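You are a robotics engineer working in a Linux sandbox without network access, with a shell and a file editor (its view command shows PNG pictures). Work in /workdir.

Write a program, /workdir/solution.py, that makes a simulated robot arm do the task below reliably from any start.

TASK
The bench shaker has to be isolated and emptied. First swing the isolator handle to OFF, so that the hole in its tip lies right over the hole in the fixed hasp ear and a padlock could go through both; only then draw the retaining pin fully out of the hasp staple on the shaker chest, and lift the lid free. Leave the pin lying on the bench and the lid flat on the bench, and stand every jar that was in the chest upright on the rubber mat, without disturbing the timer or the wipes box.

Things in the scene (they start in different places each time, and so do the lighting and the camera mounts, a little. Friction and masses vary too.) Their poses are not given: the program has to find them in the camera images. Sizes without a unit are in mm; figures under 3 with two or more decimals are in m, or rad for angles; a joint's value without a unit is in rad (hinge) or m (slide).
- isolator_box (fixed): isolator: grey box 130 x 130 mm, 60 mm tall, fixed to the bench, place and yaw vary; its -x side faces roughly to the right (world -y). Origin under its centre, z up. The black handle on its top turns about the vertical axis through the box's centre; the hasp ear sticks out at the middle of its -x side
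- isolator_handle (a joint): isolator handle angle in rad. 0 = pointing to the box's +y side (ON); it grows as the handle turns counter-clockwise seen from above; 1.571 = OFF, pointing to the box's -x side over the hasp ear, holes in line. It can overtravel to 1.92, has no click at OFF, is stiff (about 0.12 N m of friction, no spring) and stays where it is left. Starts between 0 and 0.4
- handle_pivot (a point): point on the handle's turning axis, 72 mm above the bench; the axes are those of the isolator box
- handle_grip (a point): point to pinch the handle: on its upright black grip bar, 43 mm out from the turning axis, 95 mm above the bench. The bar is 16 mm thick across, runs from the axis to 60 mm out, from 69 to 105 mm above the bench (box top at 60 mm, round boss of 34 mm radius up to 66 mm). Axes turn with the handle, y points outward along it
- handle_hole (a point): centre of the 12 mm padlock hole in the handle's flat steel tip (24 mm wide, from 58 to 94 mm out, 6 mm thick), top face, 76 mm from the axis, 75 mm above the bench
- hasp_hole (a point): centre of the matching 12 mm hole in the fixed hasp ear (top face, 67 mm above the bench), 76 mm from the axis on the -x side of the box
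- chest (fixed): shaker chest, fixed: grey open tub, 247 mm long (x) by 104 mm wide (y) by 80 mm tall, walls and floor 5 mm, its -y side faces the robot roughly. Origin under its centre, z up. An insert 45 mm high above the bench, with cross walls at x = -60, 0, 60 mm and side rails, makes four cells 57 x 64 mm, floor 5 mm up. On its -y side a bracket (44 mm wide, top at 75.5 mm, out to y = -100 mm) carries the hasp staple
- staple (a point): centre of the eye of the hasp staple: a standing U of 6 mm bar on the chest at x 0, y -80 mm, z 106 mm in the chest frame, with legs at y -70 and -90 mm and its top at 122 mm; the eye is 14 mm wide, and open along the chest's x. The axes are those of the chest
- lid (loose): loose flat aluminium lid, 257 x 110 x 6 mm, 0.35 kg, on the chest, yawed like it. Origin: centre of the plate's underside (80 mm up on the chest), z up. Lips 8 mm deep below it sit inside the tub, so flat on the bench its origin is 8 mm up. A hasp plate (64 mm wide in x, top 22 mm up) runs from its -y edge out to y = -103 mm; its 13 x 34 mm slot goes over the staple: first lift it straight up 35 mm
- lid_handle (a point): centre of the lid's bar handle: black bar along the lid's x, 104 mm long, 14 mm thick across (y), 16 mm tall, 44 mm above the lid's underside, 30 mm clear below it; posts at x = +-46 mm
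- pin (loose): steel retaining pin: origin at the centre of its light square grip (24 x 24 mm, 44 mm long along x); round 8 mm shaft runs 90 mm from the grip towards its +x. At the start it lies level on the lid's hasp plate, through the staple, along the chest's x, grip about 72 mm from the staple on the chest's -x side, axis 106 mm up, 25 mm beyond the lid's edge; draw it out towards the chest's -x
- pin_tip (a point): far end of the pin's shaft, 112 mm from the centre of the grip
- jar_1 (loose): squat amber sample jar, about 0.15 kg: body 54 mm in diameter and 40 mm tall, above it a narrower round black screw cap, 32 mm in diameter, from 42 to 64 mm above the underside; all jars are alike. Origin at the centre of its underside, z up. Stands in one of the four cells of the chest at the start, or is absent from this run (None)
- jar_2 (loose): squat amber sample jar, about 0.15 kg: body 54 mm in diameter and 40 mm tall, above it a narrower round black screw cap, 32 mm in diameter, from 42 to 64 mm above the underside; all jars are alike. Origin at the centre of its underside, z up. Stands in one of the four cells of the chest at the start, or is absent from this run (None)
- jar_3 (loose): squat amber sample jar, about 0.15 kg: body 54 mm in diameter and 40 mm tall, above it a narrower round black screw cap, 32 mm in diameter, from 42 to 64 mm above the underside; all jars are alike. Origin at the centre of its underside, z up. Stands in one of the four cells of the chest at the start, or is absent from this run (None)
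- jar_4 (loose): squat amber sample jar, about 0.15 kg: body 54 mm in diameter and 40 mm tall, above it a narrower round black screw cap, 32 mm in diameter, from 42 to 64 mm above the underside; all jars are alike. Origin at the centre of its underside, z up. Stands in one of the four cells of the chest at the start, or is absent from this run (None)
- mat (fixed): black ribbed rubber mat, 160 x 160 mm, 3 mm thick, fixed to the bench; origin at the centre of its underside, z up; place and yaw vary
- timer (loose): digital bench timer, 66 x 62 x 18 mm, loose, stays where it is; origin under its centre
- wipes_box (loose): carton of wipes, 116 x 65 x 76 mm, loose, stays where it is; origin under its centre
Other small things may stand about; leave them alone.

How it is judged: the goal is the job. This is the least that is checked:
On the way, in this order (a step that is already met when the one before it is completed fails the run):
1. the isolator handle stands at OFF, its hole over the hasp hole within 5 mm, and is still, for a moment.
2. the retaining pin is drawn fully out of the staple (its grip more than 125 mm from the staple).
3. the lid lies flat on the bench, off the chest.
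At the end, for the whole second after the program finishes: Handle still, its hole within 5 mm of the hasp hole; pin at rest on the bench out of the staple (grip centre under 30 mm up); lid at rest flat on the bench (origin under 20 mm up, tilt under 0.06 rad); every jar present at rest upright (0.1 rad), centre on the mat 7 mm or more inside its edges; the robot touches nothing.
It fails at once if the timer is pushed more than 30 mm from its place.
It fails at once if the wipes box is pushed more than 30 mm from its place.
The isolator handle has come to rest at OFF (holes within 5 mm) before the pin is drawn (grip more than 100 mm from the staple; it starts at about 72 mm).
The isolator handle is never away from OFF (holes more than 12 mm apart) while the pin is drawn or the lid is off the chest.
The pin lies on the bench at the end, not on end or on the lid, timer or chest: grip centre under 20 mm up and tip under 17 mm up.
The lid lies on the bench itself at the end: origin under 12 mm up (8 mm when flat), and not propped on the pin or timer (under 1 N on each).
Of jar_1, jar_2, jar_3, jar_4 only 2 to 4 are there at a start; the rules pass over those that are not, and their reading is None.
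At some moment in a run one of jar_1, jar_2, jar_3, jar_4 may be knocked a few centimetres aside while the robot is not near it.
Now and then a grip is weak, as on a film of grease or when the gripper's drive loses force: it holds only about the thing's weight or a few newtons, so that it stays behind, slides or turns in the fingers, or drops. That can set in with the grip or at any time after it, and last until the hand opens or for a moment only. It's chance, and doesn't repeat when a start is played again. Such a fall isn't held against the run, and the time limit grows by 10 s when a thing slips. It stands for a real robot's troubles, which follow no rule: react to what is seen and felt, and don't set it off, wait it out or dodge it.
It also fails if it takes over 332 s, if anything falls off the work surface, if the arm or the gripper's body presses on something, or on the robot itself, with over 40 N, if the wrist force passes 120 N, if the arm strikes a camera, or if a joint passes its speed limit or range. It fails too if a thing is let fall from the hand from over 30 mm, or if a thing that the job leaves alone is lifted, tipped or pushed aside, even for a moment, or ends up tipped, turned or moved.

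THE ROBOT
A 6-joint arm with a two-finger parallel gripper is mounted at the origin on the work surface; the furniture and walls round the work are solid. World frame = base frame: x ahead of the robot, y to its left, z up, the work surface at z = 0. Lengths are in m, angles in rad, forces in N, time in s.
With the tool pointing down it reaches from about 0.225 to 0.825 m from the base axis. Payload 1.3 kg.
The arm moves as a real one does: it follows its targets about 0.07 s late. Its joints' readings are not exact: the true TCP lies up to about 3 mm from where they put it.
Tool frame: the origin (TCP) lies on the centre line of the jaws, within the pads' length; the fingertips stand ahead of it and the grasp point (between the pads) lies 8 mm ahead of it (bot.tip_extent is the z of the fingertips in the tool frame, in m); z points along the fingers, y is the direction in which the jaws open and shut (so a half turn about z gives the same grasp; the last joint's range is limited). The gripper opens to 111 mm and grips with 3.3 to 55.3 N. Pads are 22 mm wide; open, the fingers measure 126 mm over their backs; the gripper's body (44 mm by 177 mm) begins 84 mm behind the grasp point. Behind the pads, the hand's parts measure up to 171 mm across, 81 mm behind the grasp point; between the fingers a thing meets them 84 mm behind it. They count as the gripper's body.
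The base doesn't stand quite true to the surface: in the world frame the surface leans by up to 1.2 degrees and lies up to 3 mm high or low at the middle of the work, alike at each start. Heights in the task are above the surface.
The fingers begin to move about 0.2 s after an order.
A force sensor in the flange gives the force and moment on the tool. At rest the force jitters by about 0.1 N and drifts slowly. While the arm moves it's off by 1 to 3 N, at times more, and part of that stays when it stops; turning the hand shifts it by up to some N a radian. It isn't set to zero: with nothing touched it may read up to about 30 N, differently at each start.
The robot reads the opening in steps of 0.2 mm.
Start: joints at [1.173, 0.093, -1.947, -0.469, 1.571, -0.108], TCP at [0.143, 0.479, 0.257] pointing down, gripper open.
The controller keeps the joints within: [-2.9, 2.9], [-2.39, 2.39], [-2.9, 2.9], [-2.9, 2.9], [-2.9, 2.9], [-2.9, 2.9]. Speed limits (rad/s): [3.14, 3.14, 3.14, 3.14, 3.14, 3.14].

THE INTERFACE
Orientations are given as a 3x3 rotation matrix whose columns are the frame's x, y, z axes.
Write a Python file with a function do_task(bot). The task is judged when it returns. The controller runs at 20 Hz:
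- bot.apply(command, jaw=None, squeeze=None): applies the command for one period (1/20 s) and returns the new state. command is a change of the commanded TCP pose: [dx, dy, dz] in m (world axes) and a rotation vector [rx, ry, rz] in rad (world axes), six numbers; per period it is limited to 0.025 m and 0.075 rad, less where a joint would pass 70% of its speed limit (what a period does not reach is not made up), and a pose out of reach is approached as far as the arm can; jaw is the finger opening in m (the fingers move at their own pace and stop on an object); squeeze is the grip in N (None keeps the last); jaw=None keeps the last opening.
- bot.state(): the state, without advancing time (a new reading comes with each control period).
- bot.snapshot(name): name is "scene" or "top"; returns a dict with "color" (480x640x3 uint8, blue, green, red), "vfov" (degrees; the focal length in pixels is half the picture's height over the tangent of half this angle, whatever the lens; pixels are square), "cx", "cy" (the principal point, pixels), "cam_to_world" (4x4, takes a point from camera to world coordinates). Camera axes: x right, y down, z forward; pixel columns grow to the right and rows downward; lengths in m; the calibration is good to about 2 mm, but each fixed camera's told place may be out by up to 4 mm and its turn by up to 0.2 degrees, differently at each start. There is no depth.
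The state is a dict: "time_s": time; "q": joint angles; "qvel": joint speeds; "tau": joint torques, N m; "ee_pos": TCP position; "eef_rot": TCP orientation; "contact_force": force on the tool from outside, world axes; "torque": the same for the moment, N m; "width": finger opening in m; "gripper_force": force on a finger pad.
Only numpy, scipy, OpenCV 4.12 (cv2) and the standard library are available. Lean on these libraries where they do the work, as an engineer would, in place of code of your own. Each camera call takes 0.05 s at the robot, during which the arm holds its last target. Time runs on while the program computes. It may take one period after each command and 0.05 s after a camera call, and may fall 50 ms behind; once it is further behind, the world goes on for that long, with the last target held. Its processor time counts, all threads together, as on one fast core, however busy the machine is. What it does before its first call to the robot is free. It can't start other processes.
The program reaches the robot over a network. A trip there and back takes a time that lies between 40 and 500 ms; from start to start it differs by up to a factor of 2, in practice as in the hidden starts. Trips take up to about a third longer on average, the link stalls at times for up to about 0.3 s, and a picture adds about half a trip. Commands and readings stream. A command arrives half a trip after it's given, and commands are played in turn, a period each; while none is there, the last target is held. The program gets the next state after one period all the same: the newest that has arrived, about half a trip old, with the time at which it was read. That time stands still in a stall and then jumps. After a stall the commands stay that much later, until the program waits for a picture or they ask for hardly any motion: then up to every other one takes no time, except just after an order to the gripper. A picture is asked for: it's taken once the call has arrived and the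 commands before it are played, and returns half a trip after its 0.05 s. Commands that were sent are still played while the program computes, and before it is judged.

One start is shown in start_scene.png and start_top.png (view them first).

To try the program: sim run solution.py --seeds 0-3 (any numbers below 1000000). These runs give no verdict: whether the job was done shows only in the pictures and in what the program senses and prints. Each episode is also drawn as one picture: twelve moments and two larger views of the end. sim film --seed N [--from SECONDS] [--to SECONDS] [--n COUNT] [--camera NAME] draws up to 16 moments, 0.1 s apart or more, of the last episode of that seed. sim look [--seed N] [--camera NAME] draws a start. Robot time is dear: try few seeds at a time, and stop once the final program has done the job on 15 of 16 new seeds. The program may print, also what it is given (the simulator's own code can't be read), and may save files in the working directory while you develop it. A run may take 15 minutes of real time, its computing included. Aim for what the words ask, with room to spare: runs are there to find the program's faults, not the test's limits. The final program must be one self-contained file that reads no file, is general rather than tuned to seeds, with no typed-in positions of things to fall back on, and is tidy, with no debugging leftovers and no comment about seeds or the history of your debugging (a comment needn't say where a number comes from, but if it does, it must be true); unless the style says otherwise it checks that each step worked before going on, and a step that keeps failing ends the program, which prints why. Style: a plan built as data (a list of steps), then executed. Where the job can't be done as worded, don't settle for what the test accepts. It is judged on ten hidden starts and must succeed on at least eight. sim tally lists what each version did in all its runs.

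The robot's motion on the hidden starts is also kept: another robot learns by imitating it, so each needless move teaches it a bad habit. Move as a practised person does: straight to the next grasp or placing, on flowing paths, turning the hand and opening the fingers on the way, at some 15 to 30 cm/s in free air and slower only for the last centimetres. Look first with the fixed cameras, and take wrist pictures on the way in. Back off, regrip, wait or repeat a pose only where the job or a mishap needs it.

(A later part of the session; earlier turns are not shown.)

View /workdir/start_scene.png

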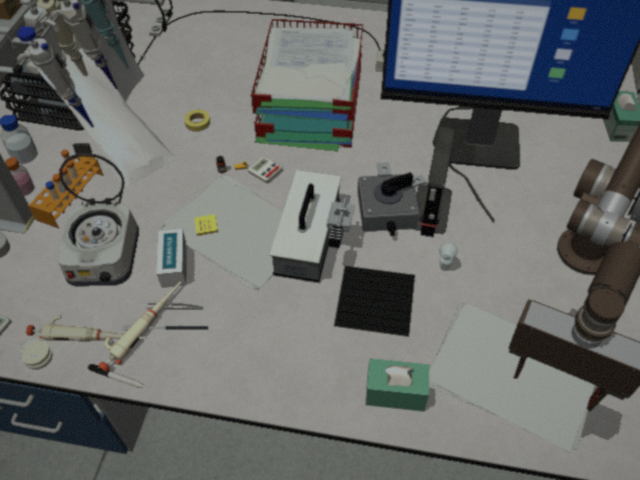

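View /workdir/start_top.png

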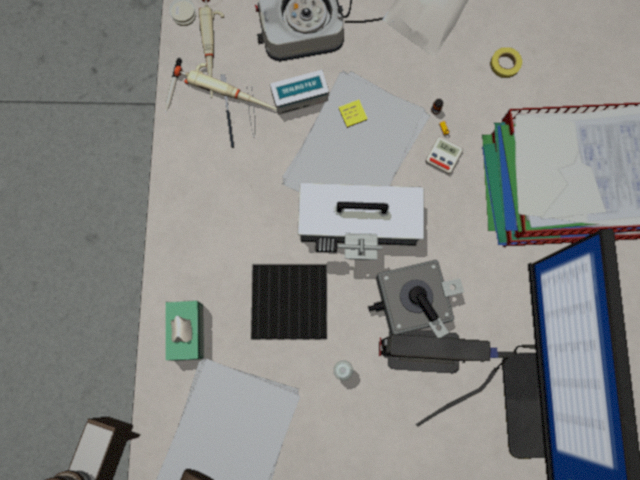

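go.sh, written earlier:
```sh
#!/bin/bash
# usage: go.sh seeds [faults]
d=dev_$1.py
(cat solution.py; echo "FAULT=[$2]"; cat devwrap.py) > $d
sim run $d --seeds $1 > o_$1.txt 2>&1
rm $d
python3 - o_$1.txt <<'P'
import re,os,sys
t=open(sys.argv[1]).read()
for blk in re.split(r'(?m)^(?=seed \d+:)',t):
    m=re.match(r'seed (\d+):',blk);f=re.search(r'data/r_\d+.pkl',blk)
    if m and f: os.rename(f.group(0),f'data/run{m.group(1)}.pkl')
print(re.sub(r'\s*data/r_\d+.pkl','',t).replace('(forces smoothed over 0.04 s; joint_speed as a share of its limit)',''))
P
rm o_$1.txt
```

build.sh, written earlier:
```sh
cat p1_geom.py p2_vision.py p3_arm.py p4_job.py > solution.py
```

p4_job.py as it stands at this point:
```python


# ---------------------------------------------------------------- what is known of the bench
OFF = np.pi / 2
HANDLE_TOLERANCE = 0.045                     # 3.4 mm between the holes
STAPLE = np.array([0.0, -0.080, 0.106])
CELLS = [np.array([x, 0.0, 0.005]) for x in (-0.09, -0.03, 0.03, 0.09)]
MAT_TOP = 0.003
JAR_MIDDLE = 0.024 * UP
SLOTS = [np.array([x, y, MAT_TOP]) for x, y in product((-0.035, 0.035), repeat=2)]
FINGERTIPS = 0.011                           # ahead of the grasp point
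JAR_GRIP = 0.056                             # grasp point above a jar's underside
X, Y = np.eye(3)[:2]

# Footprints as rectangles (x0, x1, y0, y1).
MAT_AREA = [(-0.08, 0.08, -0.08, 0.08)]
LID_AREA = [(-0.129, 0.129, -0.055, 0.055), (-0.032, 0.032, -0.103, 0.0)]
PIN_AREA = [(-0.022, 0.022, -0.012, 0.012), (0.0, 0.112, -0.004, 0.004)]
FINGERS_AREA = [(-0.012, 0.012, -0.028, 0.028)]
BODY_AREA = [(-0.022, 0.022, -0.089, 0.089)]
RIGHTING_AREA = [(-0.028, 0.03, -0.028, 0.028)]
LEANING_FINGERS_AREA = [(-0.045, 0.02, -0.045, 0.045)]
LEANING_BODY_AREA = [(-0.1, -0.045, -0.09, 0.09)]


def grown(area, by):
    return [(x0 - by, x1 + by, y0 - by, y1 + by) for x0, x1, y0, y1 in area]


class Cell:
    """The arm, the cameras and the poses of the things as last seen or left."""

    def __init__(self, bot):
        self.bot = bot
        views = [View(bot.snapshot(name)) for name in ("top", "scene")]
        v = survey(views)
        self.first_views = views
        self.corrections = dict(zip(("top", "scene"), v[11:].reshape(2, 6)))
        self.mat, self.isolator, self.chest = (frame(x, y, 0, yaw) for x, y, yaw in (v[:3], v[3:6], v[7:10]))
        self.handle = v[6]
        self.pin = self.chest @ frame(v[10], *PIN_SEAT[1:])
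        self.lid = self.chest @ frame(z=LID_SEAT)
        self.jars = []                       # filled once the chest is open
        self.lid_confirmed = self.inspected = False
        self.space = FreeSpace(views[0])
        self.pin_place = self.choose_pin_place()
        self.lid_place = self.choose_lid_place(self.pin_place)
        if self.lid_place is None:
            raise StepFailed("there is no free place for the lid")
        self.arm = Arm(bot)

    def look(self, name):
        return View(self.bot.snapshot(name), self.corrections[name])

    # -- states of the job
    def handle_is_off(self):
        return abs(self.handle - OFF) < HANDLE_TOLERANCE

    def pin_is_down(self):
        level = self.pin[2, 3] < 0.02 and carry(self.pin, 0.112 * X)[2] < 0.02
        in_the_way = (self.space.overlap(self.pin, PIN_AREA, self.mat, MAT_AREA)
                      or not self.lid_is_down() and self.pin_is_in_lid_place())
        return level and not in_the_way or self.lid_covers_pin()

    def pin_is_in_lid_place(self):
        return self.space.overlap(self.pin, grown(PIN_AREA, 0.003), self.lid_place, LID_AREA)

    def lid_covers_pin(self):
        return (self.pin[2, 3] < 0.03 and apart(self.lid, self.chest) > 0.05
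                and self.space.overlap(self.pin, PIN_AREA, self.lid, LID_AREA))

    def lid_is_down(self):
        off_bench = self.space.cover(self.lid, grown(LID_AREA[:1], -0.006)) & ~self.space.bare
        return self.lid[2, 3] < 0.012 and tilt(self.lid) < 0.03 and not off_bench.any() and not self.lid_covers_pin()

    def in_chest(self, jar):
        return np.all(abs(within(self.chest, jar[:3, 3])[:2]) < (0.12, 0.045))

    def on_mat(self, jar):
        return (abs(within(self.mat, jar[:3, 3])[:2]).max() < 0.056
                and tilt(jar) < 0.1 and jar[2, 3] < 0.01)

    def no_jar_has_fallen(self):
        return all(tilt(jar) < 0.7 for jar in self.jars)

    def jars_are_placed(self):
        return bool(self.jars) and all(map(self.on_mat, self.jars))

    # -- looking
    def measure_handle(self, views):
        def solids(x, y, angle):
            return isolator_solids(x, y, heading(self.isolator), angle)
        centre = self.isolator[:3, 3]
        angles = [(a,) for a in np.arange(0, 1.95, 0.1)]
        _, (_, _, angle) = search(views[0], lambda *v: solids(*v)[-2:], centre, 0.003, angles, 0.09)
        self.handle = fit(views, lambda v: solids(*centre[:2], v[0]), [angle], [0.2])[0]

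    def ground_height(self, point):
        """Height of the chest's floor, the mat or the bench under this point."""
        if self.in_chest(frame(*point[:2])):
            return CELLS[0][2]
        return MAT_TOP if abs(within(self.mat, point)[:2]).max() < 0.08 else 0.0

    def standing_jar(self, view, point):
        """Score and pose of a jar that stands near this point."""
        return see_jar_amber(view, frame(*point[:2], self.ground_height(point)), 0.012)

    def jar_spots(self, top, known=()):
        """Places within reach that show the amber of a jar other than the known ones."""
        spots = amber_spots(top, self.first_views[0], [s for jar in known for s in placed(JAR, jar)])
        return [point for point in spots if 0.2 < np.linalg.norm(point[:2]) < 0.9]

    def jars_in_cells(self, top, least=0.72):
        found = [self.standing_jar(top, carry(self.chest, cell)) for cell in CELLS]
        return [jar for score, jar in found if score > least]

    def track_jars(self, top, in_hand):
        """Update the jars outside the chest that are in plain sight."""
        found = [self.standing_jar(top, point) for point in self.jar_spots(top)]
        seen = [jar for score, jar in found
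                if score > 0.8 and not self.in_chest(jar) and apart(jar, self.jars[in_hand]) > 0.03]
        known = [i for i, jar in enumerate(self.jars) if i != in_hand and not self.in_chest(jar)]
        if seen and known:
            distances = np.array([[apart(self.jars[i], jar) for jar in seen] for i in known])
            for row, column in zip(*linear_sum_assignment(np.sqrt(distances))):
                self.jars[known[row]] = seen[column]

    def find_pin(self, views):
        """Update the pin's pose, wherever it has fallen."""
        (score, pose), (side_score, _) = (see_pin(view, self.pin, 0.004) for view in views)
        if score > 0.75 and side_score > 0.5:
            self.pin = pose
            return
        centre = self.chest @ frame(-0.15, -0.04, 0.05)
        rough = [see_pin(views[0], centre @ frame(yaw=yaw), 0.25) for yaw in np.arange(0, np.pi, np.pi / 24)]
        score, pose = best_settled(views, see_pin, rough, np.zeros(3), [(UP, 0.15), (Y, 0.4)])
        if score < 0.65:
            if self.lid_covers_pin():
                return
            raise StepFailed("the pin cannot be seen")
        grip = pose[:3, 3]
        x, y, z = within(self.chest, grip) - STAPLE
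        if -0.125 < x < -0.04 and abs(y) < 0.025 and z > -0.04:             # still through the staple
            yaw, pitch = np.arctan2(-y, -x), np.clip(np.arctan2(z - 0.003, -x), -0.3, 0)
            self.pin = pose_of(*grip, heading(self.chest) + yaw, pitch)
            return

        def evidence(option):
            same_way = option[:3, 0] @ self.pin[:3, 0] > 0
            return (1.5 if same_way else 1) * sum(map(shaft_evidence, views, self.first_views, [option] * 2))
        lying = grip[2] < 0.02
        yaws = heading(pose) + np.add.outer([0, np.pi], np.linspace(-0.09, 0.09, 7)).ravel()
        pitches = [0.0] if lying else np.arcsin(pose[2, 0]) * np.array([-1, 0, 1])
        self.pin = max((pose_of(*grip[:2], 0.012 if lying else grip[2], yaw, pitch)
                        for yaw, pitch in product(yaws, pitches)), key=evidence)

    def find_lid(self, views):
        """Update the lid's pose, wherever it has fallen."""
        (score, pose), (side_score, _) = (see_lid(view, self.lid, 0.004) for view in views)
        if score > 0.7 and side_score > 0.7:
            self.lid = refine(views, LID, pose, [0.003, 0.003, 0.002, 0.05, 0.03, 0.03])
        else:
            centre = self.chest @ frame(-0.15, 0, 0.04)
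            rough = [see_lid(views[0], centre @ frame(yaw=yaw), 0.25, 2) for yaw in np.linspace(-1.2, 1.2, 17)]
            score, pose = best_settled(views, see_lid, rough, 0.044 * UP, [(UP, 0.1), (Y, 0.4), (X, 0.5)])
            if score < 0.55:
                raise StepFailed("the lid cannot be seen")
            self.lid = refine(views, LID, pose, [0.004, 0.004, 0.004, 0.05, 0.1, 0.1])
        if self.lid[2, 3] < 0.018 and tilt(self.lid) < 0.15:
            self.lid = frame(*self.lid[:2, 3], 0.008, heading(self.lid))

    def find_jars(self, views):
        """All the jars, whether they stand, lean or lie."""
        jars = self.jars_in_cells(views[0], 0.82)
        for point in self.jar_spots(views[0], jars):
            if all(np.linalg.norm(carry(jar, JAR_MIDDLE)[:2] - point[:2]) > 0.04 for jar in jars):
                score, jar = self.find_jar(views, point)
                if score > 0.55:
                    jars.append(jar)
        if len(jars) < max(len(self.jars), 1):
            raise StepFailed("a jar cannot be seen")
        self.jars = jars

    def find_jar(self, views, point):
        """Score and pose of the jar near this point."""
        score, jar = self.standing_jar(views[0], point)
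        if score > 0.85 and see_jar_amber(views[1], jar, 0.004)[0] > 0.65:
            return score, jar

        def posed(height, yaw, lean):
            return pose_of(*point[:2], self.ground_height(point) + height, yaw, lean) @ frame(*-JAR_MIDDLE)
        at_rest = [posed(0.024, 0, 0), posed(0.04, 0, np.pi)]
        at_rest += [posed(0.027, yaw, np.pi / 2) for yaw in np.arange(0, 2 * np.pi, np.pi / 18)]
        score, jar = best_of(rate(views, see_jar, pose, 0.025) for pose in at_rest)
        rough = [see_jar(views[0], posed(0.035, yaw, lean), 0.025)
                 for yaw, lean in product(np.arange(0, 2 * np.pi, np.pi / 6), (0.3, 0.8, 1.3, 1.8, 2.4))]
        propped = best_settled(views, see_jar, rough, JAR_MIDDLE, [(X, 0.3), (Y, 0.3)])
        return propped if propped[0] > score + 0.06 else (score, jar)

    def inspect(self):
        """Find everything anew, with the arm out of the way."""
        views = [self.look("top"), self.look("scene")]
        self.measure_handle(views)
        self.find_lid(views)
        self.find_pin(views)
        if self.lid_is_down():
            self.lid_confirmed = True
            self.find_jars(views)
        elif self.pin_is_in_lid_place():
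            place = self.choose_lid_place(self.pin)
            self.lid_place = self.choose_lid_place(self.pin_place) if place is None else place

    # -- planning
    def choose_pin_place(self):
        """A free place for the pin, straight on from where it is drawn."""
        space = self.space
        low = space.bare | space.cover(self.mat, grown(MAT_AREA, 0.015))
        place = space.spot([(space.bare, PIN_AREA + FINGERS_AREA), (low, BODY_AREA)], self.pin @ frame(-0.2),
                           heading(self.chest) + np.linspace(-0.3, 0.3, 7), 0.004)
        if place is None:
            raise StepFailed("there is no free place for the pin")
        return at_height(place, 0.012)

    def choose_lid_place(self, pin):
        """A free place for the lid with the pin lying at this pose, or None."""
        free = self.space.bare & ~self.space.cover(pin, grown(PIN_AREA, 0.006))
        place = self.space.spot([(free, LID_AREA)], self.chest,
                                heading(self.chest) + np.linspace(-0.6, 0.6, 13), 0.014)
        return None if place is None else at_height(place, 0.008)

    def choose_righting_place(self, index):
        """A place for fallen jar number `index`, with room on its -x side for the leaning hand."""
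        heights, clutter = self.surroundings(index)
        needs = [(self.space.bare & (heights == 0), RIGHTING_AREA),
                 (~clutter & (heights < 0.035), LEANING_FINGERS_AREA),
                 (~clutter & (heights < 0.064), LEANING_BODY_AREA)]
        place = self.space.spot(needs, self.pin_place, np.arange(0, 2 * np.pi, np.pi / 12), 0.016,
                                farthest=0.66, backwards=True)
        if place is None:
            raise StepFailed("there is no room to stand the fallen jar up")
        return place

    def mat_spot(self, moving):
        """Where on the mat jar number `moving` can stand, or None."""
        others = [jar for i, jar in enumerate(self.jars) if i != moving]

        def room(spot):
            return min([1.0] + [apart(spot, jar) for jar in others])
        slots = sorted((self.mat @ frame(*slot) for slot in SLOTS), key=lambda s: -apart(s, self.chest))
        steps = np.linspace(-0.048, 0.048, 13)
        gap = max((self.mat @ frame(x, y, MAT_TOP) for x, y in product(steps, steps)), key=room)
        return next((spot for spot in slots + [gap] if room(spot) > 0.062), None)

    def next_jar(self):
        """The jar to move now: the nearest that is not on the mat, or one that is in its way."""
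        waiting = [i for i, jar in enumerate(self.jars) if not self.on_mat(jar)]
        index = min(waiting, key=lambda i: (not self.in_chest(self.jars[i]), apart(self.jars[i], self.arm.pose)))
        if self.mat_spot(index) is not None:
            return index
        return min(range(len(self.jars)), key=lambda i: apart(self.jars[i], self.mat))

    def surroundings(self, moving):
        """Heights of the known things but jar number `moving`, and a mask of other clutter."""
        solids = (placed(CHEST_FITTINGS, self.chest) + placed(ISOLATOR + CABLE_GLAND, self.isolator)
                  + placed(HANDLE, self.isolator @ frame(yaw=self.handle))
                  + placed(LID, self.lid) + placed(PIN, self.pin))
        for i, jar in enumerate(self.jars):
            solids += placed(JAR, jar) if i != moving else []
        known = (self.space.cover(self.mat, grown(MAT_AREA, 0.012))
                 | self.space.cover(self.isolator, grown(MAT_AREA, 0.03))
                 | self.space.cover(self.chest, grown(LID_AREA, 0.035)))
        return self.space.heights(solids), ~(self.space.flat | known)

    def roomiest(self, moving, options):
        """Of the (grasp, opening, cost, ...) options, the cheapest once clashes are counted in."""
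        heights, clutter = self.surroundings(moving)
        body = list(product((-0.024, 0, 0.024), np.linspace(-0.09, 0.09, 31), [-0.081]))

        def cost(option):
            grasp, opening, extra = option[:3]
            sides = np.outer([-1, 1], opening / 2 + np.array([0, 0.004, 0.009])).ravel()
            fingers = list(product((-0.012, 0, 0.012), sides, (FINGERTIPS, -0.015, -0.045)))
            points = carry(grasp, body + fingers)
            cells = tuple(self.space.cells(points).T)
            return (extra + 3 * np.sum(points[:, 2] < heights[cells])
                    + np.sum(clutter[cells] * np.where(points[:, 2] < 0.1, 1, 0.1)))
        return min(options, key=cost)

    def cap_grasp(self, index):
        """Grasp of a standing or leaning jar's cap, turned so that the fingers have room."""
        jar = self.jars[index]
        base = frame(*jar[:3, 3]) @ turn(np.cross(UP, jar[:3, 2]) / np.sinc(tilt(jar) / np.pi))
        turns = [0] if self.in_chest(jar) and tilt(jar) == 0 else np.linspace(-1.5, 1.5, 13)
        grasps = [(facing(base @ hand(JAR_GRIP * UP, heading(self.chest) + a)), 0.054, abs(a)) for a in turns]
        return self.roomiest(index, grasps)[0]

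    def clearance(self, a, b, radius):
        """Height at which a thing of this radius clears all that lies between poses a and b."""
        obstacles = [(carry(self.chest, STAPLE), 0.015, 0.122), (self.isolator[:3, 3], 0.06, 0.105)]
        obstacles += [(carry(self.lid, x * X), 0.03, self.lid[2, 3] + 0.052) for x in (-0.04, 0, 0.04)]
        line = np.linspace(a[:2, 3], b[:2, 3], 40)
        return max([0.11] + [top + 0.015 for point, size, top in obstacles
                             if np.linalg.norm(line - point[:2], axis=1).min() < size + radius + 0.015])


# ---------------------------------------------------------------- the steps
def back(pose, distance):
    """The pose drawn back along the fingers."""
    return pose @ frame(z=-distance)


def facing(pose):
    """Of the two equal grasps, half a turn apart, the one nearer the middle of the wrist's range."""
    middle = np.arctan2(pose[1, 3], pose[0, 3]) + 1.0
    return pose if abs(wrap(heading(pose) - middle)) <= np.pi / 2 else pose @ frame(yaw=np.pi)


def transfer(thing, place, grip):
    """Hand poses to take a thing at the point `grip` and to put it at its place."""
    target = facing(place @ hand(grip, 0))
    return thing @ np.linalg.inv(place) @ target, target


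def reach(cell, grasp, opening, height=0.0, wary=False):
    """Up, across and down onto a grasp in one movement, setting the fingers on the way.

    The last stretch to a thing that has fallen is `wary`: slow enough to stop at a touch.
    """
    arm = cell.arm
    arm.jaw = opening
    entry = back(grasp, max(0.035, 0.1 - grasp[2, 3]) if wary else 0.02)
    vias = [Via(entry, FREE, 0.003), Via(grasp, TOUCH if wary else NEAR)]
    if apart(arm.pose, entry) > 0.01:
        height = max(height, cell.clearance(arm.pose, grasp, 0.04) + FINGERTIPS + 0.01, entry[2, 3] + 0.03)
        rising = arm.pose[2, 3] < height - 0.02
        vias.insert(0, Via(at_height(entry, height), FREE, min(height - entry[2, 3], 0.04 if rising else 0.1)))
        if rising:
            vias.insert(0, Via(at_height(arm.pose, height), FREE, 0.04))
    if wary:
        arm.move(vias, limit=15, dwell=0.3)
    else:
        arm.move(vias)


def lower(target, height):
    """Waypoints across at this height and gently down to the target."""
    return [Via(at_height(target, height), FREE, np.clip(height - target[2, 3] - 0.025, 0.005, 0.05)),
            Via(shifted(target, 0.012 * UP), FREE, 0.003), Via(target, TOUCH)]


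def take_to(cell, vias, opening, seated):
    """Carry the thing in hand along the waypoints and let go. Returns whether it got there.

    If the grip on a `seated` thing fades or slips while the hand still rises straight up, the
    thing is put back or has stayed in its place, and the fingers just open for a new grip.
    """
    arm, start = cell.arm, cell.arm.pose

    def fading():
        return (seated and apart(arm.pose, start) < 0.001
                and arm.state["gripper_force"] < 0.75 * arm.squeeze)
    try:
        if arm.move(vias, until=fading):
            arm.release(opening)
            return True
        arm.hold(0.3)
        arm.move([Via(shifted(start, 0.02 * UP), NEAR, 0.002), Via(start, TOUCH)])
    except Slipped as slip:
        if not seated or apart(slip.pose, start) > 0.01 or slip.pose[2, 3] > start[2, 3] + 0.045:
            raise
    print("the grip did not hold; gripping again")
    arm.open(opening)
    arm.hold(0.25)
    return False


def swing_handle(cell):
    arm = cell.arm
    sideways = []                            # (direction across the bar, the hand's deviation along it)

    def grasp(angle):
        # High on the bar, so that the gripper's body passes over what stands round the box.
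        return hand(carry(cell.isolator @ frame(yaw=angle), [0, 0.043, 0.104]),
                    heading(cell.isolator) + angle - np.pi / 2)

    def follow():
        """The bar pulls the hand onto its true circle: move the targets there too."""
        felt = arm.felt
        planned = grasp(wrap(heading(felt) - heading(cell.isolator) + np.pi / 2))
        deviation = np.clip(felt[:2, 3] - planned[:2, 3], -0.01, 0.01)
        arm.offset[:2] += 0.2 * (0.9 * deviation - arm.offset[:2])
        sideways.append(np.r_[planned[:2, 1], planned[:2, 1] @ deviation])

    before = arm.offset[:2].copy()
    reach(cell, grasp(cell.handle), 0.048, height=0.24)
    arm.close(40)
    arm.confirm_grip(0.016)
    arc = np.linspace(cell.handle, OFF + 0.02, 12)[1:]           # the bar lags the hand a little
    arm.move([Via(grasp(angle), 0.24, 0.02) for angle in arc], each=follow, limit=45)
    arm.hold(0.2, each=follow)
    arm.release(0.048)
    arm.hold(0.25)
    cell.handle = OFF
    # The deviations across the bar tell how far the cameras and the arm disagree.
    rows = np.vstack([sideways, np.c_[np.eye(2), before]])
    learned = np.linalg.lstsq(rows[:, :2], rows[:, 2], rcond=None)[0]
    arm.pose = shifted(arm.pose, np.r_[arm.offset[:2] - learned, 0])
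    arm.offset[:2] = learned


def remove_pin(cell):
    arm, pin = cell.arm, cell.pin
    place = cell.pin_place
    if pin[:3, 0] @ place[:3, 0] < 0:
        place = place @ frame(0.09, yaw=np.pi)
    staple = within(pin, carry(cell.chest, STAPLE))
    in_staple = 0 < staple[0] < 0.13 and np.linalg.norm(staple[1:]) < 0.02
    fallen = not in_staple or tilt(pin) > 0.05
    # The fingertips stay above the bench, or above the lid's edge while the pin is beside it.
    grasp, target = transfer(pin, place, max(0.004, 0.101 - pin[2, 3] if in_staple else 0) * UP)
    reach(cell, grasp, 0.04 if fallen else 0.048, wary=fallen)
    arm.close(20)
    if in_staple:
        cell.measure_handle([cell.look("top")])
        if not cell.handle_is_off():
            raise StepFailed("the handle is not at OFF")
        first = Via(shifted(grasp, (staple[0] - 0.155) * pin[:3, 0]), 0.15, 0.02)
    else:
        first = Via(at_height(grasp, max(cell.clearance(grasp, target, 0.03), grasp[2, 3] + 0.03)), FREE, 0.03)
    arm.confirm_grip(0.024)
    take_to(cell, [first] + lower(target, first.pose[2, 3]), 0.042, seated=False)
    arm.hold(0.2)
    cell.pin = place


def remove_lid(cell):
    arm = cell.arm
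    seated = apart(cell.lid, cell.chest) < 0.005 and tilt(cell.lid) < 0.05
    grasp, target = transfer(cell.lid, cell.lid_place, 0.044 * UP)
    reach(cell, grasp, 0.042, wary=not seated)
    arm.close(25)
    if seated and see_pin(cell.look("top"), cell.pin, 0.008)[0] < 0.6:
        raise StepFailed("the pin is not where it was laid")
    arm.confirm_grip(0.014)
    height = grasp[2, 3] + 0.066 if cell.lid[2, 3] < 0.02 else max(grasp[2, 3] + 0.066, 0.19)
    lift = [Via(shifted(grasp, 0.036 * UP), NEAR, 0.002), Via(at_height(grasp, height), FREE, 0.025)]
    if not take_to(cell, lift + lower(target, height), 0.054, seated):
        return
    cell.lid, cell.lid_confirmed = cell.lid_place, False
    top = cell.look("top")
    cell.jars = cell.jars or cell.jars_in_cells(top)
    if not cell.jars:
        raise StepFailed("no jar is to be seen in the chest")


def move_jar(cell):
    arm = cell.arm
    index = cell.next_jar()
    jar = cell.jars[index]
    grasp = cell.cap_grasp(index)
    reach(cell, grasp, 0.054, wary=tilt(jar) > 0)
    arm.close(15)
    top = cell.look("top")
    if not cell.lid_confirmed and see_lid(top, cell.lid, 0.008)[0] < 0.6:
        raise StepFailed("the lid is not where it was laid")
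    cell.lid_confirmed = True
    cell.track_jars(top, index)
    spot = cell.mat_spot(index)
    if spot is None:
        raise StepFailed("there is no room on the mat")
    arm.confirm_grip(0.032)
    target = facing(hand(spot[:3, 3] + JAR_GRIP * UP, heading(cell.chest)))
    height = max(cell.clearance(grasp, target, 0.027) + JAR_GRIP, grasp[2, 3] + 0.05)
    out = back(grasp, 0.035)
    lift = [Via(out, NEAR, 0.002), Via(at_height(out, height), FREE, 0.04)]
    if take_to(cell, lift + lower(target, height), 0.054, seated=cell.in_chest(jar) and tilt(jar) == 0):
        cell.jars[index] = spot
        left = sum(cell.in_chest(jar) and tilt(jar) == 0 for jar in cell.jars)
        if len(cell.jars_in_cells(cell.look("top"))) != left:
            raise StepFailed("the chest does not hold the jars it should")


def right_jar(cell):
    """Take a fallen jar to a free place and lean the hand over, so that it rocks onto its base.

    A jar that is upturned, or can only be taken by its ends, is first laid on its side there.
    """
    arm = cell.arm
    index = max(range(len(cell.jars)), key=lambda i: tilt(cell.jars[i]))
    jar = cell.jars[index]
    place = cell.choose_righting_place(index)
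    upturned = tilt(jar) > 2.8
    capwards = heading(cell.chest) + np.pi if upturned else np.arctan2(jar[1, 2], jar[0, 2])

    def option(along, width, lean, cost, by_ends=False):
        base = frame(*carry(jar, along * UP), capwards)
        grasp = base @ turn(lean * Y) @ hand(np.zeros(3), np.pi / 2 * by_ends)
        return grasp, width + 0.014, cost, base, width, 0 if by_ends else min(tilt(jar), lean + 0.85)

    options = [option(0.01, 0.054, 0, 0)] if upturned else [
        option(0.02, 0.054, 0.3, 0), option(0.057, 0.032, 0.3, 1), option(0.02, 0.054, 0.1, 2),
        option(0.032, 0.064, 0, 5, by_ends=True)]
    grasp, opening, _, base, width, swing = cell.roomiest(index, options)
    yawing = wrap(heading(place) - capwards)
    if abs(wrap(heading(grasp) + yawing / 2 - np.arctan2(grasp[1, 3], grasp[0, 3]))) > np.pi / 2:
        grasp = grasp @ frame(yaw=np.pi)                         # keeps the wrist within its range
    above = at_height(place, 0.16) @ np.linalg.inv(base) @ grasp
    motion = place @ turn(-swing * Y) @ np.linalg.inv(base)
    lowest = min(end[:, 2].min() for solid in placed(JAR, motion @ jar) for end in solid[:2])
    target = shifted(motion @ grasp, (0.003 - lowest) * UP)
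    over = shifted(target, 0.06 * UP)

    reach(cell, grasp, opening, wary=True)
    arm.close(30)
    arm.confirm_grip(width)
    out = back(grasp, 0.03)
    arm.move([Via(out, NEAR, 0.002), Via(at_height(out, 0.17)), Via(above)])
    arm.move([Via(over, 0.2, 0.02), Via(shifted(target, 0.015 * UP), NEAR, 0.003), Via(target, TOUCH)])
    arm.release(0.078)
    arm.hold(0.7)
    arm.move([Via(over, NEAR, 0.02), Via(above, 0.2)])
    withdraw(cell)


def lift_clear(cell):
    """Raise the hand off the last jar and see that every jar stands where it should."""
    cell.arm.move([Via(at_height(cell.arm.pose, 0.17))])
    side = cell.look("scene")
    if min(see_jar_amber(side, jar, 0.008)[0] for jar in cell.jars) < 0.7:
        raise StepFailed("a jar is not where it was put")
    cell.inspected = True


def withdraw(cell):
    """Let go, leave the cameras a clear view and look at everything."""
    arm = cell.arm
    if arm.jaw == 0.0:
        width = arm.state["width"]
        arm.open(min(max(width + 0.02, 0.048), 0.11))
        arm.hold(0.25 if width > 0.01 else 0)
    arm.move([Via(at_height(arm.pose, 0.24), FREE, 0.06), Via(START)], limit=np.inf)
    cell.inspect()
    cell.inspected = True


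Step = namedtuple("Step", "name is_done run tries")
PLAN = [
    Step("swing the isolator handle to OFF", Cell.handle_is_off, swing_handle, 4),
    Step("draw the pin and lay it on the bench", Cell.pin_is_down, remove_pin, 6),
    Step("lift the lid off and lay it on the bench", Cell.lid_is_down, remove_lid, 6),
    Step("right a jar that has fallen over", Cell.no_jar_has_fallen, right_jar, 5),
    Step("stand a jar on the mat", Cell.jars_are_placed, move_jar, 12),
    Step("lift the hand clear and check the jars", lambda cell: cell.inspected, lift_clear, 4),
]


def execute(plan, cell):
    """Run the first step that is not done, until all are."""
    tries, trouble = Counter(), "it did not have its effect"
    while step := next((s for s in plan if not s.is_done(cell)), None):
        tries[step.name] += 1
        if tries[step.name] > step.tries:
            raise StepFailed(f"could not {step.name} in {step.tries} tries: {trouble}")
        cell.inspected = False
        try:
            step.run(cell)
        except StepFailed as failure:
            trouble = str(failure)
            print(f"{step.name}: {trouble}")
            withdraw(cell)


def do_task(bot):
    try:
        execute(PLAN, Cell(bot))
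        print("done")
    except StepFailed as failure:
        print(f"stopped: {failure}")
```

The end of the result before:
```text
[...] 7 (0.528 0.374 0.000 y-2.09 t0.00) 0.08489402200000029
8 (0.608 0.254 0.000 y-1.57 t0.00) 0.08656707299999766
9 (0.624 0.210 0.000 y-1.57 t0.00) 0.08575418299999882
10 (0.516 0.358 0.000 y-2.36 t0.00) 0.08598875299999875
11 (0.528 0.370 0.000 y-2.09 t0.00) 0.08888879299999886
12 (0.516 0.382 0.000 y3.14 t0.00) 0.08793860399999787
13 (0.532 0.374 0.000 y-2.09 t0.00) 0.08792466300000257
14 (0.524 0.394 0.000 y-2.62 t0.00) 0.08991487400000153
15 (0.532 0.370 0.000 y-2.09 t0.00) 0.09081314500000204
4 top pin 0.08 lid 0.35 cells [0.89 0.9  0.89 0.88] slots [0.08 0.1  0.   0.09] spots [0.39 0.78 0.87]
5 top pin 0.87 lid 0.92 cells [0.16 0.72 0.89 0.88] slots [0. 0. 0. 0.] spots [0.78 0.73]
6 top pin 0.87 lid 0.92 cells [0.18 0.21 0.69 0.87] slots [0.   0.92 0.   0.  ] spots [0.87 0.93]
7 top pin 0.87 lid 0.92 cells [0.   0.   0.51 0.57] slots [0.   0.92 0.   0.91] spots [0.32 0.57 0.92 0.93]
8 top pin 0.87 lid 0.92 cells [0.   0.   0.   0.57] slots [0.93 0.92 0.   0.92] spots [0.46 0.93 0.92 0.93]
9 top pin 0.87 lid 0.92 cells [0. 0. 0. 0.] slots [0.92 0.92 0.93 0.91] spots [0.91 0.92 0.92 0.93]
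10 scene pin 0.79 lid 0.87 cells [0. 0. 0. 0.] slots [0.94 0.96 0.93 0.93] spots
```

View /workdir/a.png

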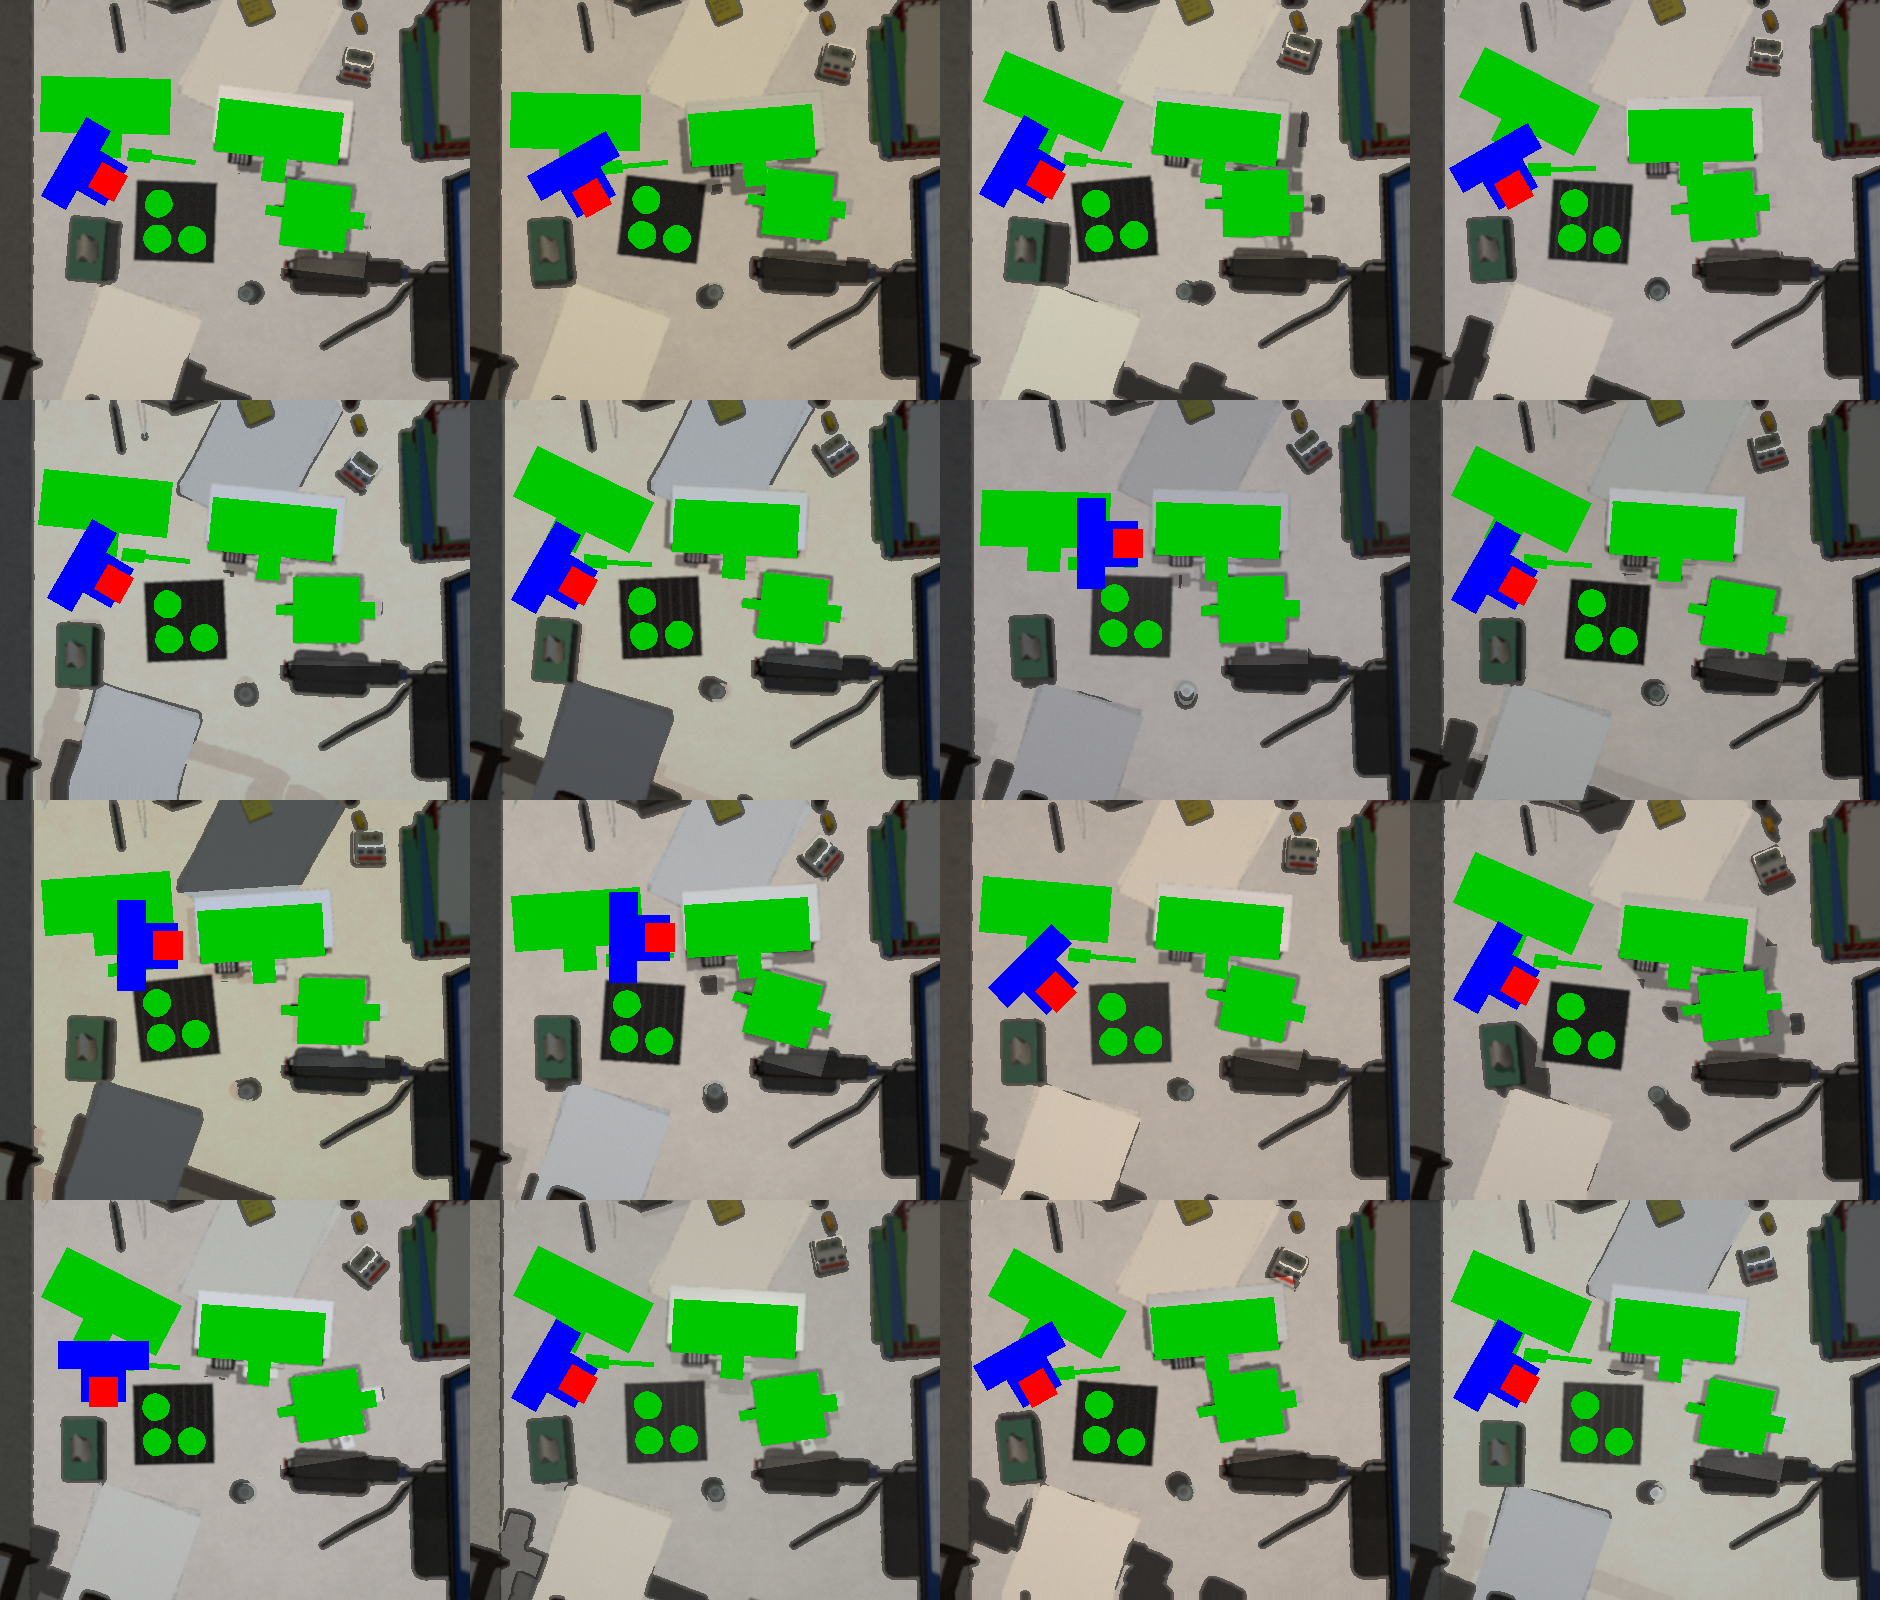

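```bash
cd /workdir; python3 - <<'E'
t=open('p4_job.py').read()
t=t.replace("self.space.cover(self.isolator, grown(MAT_AREA, 0.03))","self.space.cover(self.isolator, [(-0.11, 0.11, -0.085, 0.085)])")
t=t.replace('''        grasp = base @ turn(lean * Y) @ hand(np.zeros(3), np.pi / 2 * by_ends)
''','''        grasp = base @ turn(lean * Y) @ hand(0.004 * UP, np.pi / 2 * by_ends)
        cost += 20 * cell.failed_grasps[along, lean]
''').replace("def option(along, width, lean, cost, by_ends=False):\n","def option(along, width, lean, cost, by_ends=False):\n        \"\"\"A grasp this far along the jar's axis, with the hand leaning towards the cap.\"\"\"\n")
t=t.replace('''        return grasp, width + 0.014, cost, base, width, 0 if by_ends else min(tilt(jar), lean + 0.85)
''','''        swing = 0 if by_ends else min(tilt(jar), lean + 0.85)
        return grasp, width + 0.014, cost, (along, lean), base, width, swing
''').replace("option(0.02, 0.054, 0.1, 2),\n        option(0.032","option(0.033, 0.054, 0.3, 2),\n        option(0.02, 0.054, 0.1, 3), option(0.032").replace("grasp, opening, _, base, width, swing =","grasp, opening, _, kind, base, width, swing =")
t=t.replace('''    reach(cell, grasp, opening, wary=True)
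    arm.close(30)
    arm.confirm_grip(width)
''','''    try:
        reach(cell, grasp, opening, wary=True)
        arm.close(30)
        arm.confirm_grip(width)
    except StepFailed:
        cell.failed_grasps[kind] += 1
        raise
''')
t=t.replace("        self.lid_confirmed = self.inspected = False\n","        self.lid_confirmed = self.inspected = False\n        self.failed_grasps = Counter()\n")
open('p4_job.py','w').write(t)
E
sh build.sh; ./go.sh 9 "(5,0.8)" & ./go.sh 10 "(4,0.85)" & ./go.sh 11 "(4,0.65)" & wait
```

```text
seed 10: stopped at 30.65 s: the arm or the gripper's body pressed on something with over 40 N (arm forearm on mini_pc_c0) (30.65 s, 2.33 s of it while the program computed)
  peaks : {'wrist_N': 9.11, 'joint_speed': 0.41}
  printed:
      0.9-6.9 swing_handle off [-1.2  0.3]
      handle -0.006 1
      6.9-11.3 remove_pin off [-1.2  0.3]
      11.3-17.2 remove_lid off [-1.2  0.3]
      17.2-21.8 move_jar off [-1.2  0.3]
    stand a jar on the mat: it slipped out of the fingers
      handle -0.008 2
       jar 0.81 (0.595 0.110 0.030 y0.05 t1.74)
      t=24.1 pin (0.588 0.310 0.012 y-1.66 t0.00) d0.000 lid (0.684 0.384 0.008 y-1.56 t0.00) d0.002 jars [(174, -274, 5, 0.0), (139, -104, 30, 1.74)]
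      24.1-30.6 right_jar off [-1.2  0.3]
seed 10 drawn, picture: /workdir/pics/film_34_10.png
1 run

seed 11: stopped at 43.79 s: the arm or the gripper's body pressed on something with over 40 N (gripper body/arm wrist3 on monitor_c0) (43.79 s, 2.52 s of it while the program computed)
  peaks : {'wrist_N': 45.53, 'joint_speed': 0.44}
  printed:
      0.9-7.4 swing_handle off [2.2 3.9]
      handle -0.041 1
      7.4-11.9 remove_pin off [2.2 3.9]
      11.9-17.6 remove_lid off [2.2 3.9]
      17.6-22.2 move_jar off [2.2 3.9]
    stand a jar on the mat: it slipped out of the fingers
      handle -0.040 2
       jar 0.79 (0.615 0.073 0.028 y-0.60 t0.71)
      t=24.6 pin (0.575 0.319 0.012 y-1.68 t0.00) d0.001 lid (0.687 0.350 0.008 y-1.99 t0.00) d0.001 jars [(196, -204, 5, 0.0), (185, -144, 28, 0.71)]
      handle -0.041 2
       jar 0.86 (0.526 0.374 0.000 y0.00 t0.00)
      t=42.1 pin (0.576 0.319 0.012 y-1.68 t0.00) d0.001 lid (0.687 0.350 0.008 y-1.99 t0.00) d0.001 jars [(196, -204, 5, 0.0), (63, 145, 0, 0.0)]
      24.6-42.1 right_jar off [2.2 3.9]
      42.1-43.7 move_jar off [2.2 3.9]
seed 11 drawn, picture: /workdir/pics/film_35_11.png
1 run

seed 9: ran (77.18 s, 4.16 s of it while the program computed)
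  peaks : {'wrist_N': 13.74, 'joint_speed': 0.47}
  printed:
      1.1-7.4 swing_handle off [-3.   1.1]
      handle +0.013 1
      7.4-11.8 remove_pin off [-3.   1.1]
      11.8-17.5 remove_lid off [-3.   1.1]
      17.5-23.1 move_jar off [-3.   1.1]
      23.1-27.9 move_jar off [-3.   1.1]
    stand a jar on the mat: it slipped out of the fingers
      handle +0.019 2
       jar 0.80 (0.511 0.049 0.027 y2.62 t1.57)
       jar 0.95 (0.422 0.284 0.003 y0.00 t0.00)
      t=30.1 pin (0.577 0.295 0.012 y-1.51 t0.00) d0.003 lid (0.661 0.375 0.008 y-1.51 t0.00) d0.001 jars [(210, -225, 5, 0.0), (220, -287, 5, 0.0), (71, -190, 27, 1.57), (-34, 39, 3, 0.0)]
      handle +0.026 2
       jar 0.90 (0.453 0.135 0.000 y0.00 t0.00)
       jar 0.77 (0.346 0.349 0.000 y0.00 t0.00)
      t=48.0 pin (0.577 0.295 0.012 y-1.51 t0.00) d0.003 lid (0.661 0.375 0.008 y-1.51 t0.00) d0.001 jars [(210, -225, 5, 0.0), (220, -287, 5, 0.0), (7, -108, 0, 0.0), (-114, 99, 0, 0.0)]
      30.1-48.0 right_jar off [-3.   1.1]
      48.0-57.5 move_jar off [-3.   1.1]
      57.5-64.4 move_jar off [-3.   1.1]
      64.4-69.1 move_jar off [-3.   1.1]
      69.1-74.2 move_jar off [-3.   1.1]
      74.2-75.5 lift_clear off [-3.   1.1]
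    done
seed 9 drawn, picture: /workdir/pics/film_36_9.png
1 run
```

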